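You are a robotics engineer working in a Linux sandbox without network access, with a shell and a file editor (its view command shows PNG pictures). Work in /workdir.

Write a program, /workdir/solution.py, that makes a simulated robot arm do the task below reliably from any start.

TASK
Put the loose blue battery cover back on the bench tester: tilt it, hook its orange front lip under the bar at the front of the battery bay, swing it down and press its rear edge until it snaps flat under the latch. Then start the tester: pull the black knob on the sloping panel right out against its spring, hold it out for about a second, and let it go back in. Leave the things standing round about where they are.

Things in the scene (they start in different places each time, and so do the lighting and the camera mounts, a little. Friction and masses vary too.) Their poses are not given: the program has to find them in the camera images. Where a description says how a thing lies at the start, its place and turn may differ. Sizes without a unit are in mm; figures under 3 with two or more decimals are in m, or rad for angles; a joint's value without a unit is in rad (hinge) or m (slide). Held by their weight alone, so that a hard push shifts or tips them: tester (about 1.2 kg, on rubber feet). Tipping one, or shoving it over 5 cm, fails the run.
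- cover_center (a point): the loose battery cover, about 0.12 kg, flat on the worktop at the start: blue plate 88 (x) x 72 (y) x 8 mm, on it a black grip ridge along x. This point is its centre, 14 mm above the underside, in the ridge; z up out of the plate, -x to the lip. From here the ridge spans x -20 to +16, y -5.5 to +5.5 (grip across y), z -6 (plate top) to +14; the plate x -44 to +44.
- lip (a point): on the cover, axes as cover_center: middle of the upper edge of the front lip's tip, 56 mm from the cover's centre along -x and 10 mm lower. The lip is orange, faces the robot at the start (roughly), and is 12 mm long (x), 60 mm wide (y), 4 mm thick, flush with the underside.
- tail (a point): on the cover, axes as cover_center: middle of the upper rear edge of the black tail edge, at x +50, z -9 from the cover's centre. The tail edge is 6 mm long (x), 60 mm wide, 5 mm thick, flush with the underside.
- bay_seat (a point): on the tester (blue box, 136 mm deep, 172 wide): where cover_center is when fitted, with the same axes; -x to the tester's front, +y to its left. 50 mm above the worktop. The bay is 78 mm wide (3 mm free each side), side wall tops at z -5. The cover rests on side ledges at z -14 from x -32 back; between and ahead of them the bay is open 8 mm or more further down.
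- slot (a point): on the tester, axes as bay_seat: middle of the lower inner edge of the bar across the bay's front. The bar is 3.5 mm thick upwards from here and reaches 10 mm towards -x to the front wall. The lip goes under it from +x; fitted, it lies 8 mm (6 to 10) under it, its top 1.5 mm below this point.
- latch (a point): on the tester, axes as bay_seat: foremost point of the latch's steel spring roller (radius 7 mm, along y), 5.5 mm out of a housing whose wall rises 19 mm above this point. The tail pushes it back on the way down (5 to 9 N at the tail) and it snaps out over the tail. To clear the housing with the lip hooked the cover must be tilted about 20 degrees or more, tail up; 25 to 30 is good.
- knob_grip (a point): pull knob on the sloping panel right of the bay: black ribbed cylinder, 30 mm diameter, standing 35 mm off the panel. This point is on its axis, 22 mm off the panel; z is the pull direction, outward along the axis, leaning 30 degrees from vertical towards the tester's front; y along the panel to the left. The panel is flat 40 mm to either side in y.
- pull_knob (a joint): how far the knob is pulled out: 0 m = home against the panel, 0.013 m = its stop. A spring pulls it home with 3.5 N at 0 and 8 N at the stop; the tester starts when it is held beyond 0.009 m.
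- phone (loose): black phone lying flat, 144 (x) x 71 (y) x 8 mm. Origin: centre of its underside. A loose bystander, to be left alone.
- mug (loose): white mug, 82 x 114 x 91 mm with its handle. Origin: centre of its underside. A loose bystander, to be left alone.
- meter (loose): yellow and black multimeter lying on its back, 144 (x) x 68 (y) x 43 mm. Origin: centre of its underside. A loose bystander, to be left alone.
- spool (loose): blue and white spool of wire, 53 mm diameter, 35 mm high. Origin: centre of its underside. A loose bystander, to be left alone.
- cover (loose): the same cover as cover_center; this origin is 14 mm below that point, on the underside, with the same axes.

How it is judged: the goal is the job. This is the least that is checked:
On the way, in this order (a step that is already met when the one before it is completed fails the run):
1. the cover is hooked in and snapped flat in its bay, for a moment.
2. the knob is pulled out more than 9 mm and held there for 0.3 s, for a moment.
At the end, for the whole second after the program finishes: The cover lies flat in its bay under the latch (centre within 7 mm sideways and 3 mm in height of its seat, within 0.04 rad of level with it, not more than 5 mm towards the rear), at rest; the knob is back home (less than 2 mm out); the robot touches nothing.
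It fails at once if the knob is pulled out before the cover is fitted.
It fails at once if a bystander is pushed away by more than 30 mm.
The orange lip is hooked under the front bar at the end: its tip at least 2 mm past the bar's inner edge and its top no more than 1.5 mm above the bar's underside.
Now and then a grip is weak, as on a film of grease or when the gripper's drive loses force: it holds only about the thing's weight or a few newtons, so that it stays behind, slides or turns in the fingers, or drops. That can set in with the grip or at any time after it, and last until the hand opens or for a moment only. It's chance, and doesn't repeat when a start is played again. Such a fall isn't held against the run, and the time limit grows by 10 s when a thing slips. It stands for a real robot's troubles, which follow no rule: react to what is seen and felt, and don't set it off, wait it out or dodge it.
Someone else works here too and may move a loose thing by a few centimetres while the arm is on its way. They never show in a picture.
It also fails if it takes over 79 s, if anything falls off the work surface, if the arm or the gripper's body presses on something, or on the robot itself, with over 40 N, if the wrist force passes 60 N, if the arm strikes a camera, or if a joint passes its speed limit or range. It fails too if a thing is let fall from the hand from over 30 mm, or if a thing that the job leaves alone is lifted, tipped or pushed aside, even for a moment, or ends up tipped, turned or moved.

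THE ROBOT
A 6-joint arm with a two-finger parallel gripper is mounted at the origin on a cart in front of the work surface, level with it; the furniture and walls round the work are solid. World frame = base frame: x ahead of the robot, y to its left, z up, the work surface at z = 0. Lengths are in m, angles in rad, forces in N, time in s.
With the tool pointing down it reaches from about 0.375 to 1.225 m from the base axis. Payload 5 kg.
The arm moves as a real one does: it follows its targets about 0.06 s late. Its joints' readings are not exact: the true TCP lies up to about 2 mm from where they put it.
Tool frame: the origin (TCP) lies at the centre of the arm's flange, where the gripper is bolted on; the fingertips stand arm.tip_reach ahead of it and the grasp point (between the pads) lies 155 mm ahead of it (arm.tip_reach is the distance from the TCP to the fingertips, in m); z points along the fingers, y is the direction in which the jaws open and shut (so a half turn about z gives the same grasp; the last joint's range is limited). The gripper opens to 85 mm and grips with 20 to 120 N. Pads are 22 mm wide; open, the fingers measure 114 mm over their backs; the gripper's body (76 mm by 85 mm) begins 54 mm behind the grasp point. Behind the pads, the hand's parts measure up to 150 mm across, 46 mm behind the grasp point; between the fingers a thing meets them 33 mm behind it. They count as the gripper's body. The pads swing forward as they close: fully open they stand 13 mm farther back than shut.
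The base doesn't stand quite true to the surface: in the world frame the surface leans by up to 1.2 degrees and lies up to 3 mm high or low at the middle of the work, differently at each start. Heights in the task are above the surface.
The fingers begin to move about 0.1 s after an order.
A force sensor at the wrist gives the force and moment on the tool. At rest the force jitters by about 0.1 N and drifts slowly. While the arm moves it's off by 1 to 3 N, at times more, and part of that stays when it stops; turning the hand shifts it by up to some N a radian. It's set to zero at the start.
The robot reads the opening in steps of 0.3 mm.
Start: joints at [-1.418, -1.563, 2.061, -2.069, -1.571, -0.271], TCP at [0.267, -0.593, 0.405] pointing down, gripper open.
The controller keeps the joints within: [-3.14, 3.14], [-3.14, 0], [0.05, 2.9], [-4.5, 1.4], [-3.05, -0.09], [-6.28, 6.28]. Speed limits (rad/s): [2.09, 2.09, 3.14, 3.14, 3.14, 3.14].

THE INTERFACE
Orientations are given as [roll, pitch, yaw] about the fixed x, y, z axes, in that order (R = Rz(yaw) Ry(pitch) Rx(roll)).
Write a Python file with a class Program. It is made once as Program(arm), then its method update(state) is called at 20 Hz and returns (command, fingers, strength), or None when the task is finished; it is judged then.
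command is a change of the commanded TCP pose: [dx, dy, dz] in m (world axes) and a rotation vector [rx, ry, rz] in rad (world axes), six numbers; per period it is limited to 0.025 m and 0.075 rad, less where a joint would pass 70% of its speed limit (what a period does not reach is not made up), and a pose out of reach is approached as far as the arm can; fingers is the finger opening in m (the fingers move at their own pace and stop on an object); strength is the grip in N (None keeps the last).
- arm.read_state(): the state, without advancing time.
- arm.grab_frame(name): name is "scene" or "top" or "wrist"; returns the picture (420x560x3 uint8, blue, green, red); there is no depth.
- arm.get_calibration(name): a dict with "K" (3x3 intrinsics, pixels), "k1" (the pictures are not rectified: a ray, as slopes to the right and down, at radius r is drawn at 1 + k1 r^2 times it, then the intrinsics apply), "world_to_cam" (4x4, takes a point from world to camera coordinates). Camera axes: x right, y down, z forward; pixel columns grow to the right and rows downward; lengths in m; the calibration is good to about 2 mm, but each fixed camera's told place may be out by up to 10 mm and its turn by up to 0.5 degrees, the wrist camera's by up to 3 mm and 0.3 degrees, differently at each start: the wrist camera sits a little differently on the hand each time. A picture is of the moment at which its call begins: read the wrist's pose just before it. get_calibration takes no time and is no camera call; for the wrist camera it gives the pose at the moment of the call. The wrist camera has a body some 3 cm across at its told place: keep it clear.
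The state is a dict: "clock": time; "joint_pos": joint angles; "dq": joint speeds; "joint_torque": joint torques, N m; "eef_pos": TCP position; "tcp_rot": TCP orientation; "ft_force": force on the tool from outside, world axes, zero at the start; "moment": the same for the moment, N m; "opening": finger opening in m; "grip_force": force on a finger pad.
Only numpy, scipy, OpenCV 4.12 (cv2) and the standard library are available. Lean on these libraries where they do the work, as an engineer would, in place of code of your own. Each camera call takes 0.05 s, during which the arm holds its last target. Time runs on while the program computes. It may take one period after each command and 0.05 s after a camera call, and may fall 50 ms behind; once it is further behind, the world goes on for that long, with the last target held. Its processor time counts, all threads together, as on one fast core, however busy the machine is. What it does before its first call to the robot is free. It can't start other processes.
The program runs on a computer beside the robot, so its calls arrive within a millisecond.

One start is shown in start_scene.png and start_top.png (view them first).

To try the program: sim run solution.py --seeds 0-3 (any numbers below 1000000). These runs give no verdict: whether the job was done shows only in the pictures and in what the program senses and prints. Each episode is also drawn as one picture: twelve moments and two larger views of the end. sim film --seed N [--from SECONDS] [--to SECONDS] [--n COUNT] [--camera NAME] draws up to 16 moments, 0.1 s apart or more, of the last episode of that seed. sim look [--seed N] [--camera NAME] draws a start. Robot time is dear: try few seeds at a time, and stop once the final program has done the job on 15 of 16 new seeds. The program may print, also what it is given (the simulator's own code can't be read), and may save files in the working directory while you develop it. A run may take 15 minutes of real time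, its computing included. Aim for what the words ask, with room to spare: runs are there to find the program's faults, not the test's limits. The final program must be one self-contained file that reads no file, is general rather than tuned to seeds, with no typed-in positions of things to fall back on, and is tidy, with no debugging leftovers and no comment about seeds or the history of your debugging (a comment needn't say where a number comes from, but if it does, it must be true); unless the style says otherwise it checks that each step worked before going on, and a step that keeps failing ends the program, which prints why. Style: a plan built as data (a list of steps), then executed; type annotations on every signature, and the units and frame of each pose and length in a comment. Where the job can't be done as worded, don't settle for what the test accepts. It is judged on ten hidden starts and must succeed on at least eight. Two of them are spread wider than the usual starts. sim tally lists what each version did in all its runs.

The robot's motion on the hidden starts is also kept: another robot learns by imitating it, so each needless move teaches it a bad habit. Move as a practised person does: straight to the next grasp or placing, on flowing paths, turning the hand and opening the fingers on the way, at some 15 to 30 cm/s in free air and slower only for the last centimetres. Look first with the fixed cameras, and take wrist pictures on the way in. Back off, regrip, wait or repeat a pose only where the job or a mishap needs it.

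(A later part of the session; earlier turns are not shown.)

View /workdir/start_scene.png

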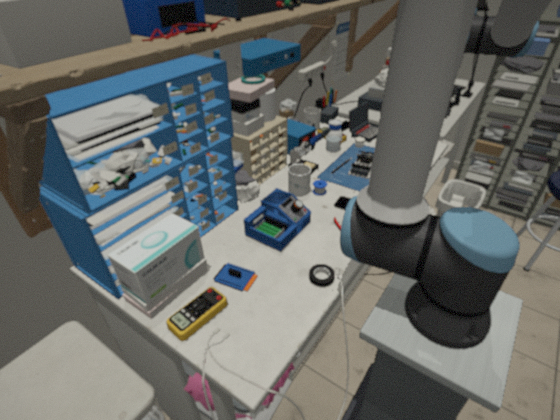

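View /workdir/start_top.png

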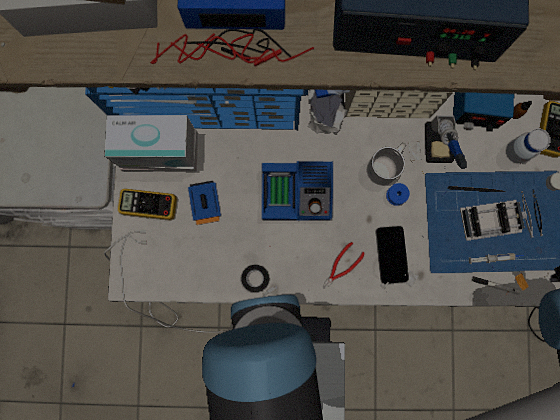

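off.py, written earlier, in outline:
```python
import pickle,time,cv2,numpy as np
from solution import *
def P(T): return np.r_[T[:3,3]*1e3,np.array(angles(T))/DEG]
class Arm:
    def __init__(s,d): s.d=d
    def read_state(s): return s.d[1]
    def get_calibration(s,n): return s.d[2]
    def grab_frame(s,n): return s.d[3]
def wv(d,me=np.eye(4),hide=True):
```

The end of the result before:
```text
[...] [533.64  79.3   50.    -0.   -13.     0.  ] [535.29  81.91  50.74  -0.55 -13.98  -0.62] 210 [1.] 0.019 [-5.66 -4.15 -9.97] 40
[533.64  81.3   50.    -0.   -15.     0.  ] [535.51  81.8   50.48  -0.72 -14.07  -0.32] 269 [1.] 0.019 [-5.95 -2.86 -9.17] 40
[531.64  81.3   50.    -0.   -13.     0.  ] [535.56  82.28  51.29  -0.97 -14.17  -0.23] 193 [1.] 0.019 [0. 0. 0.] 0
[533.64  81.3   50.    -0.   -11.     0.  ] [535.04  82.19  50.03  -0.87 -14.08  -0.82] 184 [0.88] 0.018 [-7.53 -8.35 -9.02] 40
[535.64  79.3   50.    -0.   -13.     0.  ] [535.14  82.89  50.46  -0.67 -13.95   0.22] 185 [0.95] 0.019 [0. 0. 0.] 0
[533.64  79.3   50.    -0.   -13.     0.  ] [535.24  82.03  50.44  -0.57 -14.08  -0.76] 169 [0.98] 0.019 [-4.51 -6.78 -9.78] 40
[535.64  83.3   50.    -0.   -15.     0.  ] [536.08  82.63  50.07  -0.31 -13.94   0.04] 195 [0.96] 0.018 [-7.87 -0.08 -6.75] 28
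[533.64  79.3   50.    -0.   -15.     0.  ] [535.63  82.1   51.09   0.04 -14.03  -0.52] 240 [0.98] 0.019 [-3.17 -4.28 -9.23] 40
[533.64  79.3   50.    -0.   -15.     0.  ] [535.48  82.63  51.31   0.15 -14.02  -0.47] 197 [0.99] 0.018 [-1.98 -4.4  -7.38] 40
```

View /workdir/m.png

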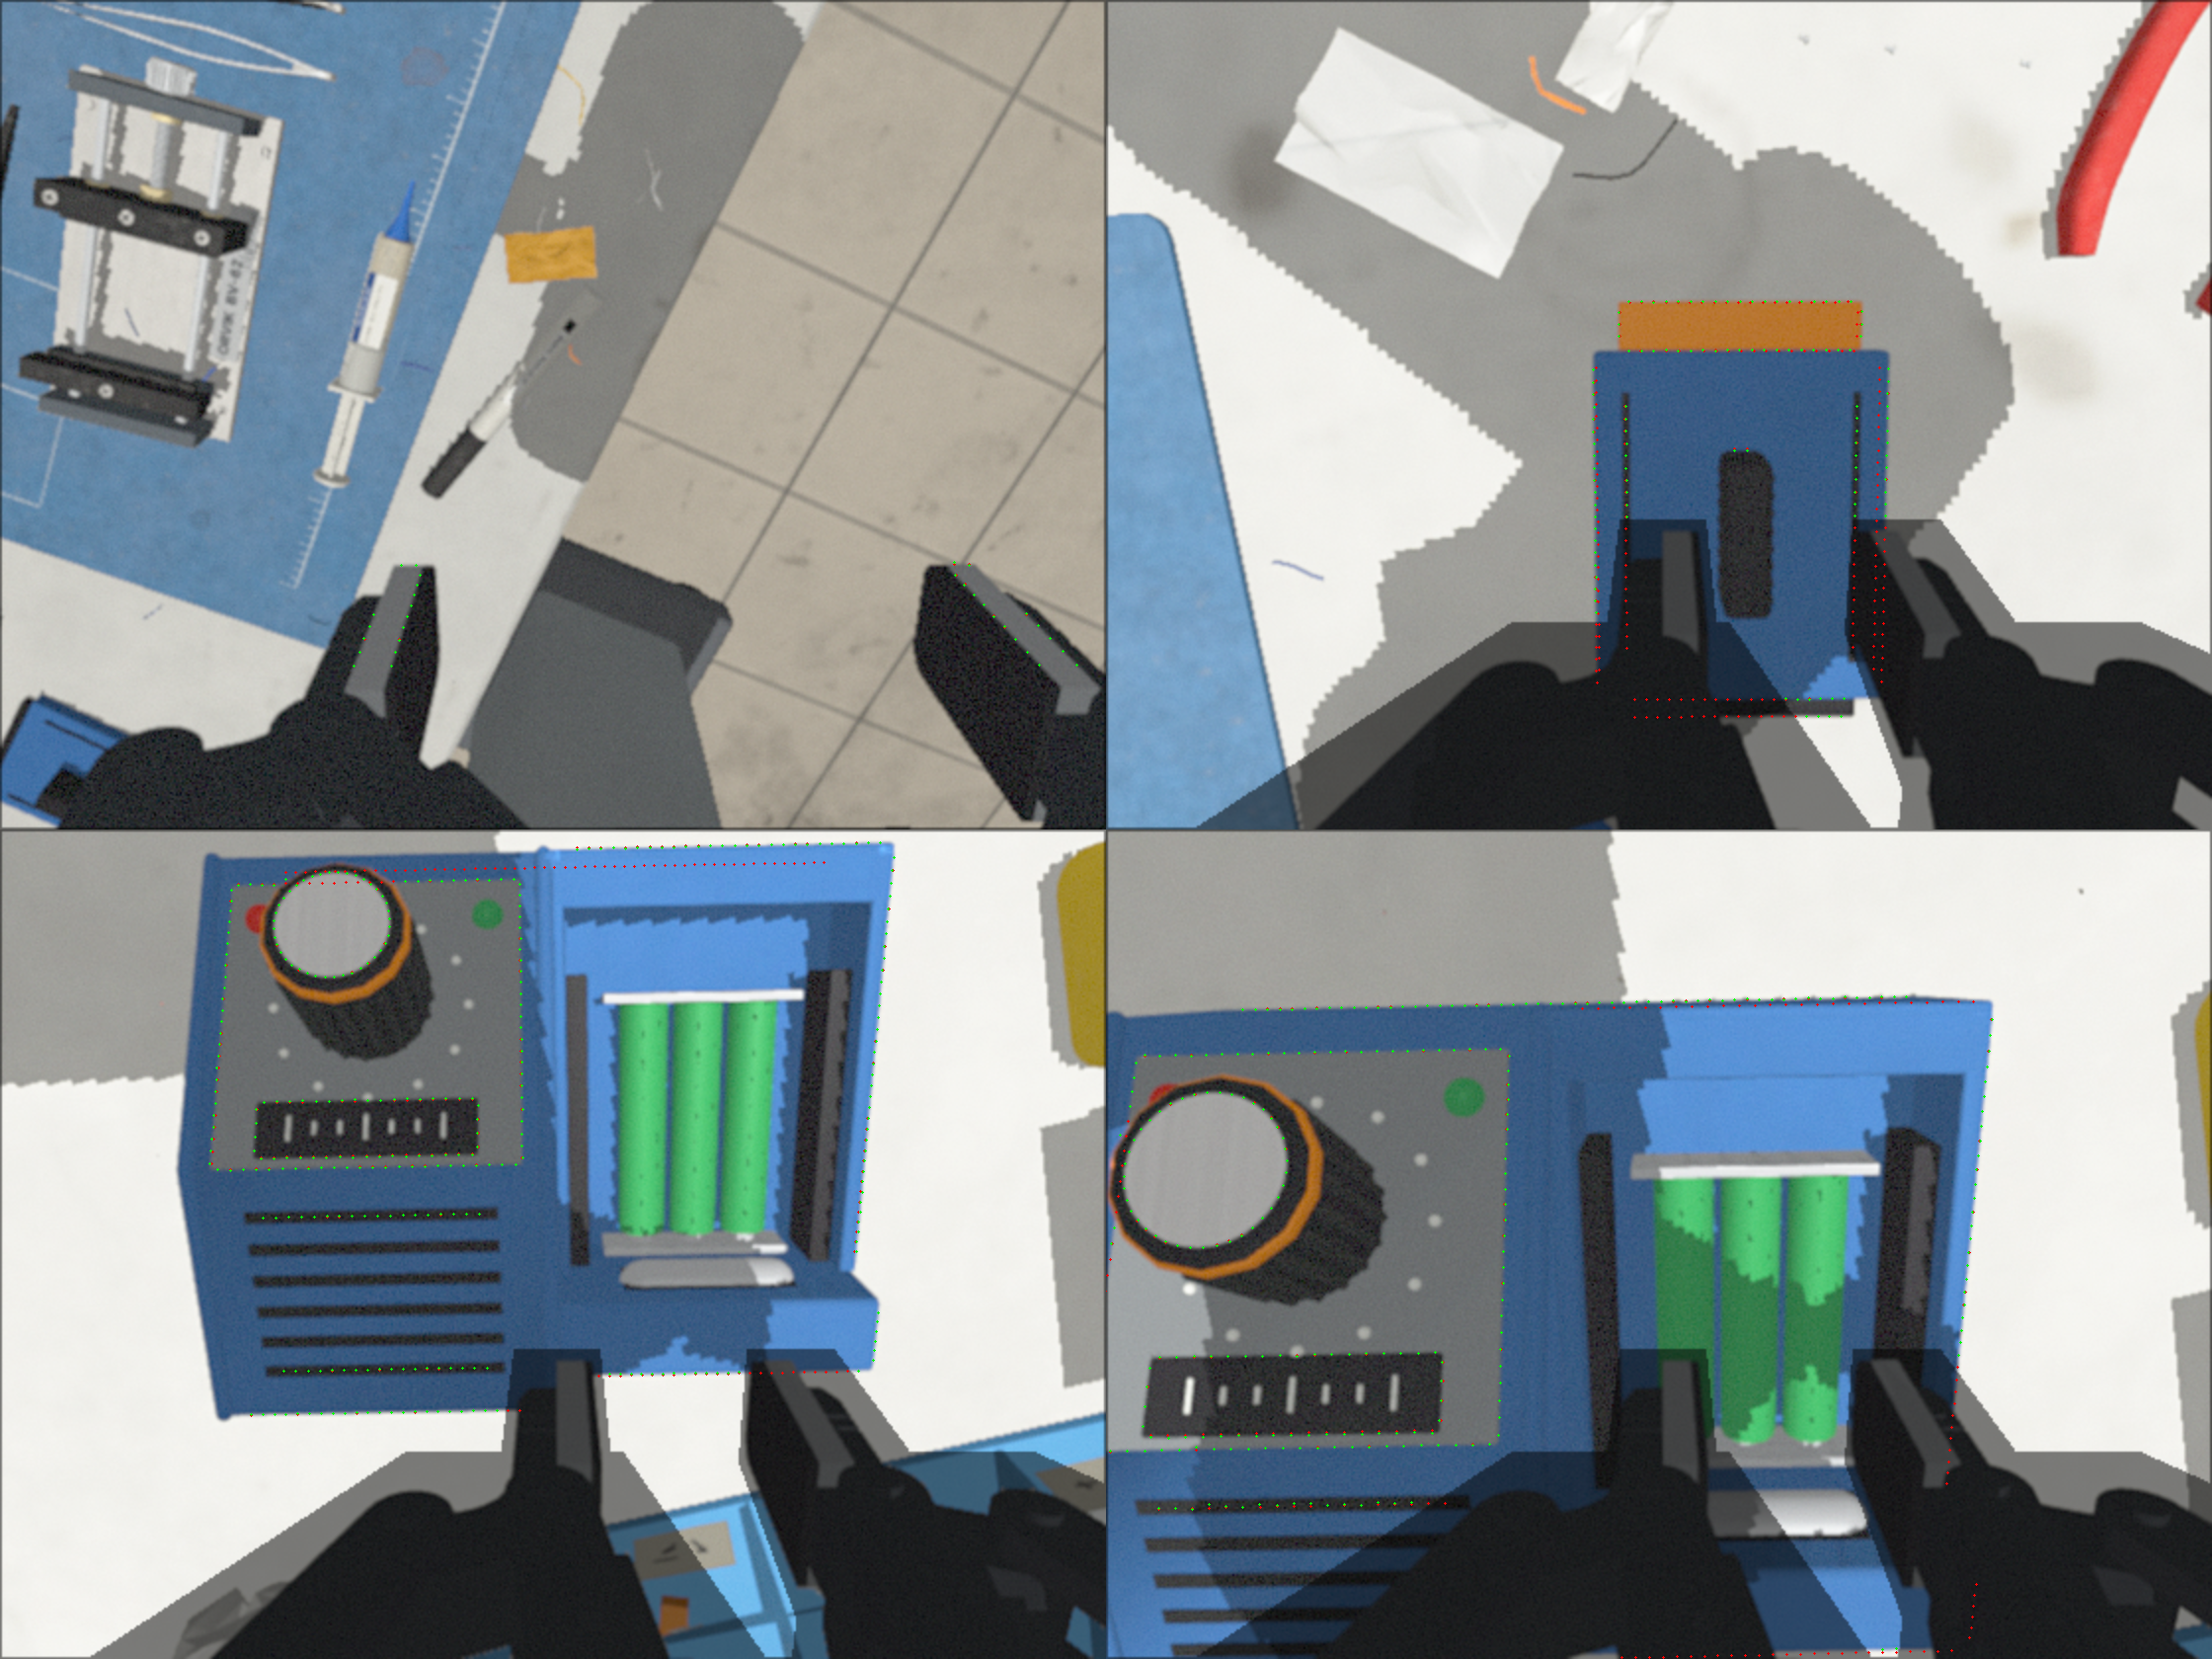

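```bash
cd /workdir; cat > t.py <<'E'
from off import *
D=pickle.load(open('data/p0.pk','rb'));c=D[0][2]
I=[]
for i in range(30):
    im=cv2.imread(f'data/t{i}.png');v=View(im,c,c['world_to_cam'])
    T=search_flat(v,COVER,ORANGE,LIP_MIDDLE,.014)
    u,w=(390,220) if T is None else v.project(T,np.zeros(3)).astype(int)
    pal=np.zeros((9,3),'uint8');pal[1]=255,0,0;pal[2]=0,255,0;pal[4]=0,128,255;pal[8]=128
    I.append(np.vstack([im[w-35:w+35,u-35:u+35],pal[v.labels[w-35:w+35,u-35:u+35]]]))
    n,l,st,_=cv2.connectedComponentsWithStats((v.labels==ORANGE).astype('uint8'));print(i,np.sort(st[1:,4])[::-1][:14],(v.labels[w-35:w+35,u-35:u+35]==ORANGE).sum())
cv2.imwrite('m.png',cv2.resize(np.vstack([np.hstack(I[i:i+10]) for i in (0,10,20)]),None,fx=2.5,fy=2.5,interpolation=0))
E
python3 t.py
```

View /workdir/m.png

```text
0 [195 117 112 106  97  33  27  10   7   7   5   5   5   5] 106
1 [320 133 114 107 103  85  27  14  12  12  10   9   8   6] 103
2 [180 111 109 108 108  80  22  17   8   5   5   5   5   4] 109
3 [179 124 112  94  82  53  18  18  17   7   5   3   2   2] 94
4 [108 106  92  76  37  26  24  23  11   4   4   3   3   3] 92
5 [111 106 100  92  91  59  21   6   5   4   4   4   4   4] 131
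6 [103 103  73  47  36  21   5   5   5   3   3   2   2   2] 73
7 [113 112 100  87  73  56  26  19  15   5   5   4   4   3] 87
8 [126 120 108  89  85  57  25  14   9   6   5   5   4   4] 85
9 [132 108 104 101  91  42  24  10   9   6   4   3   3   3] 91
10 [132 121 109 108  90  81  15   4   4   3   3   3   3   2] 90
11 [115 115 112  99  87  65  52  51  24  12   9   9   8   8] 139
12 [105 101  93  92  39  36  24  22  15  13   7   5   4   4] 92
13 [111 100  92   8   4   3   3   3   3   3   3   2   2   2] 100
14 [288 122 121 112 103  67  23   9   8   8   8   6   6   5] 103
15 [106 101  76  53  23  16   7   4   4   3   3   3   3   2] 76
16 [111 103  86  49  31  29  29  18  16  12  11   6   6   6] 86
17 [144 119 112 102  95  42   8   6   6   6   6   5   5   5] 150
18 [239 124 111 106 103  67  26  16   8   7   4   4   4   4] 103
19 [113 110 105  92  65   7   5   5   4   3   3   3   3   3] 108
20 [173 103  96  35  23  11   7   5   4   3   3   3   3   3] 198
21 [103  95  92  84  24  13   7   6   4   2   2   2   2   1] 84
22 [119 108 101  78  55  55  21   8   7   6   5   5   4   4] 84
23 [267 148 114 111 105  85  20  12  12   9   9   7   7   7] 105
24 [106 104  99  37   5   5   5   5   4   4   3   3   2   2] 0
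25 [101  88  37  35  10   8   3   3   3   2   2   2   2   2] 88
26 [112  90  77   5   4   3   3   3   3   2   2   2   2   2] 90
27 [135 106  97  97  51  45  37  26  19  11   7   5   3   3] 97
28 [111 104  94  46  22  19  18  16  13  13  12   8   8   7] 94
29 [262 129 117 108  95  66  27  16  14  10   9   5   4   4] 146
```

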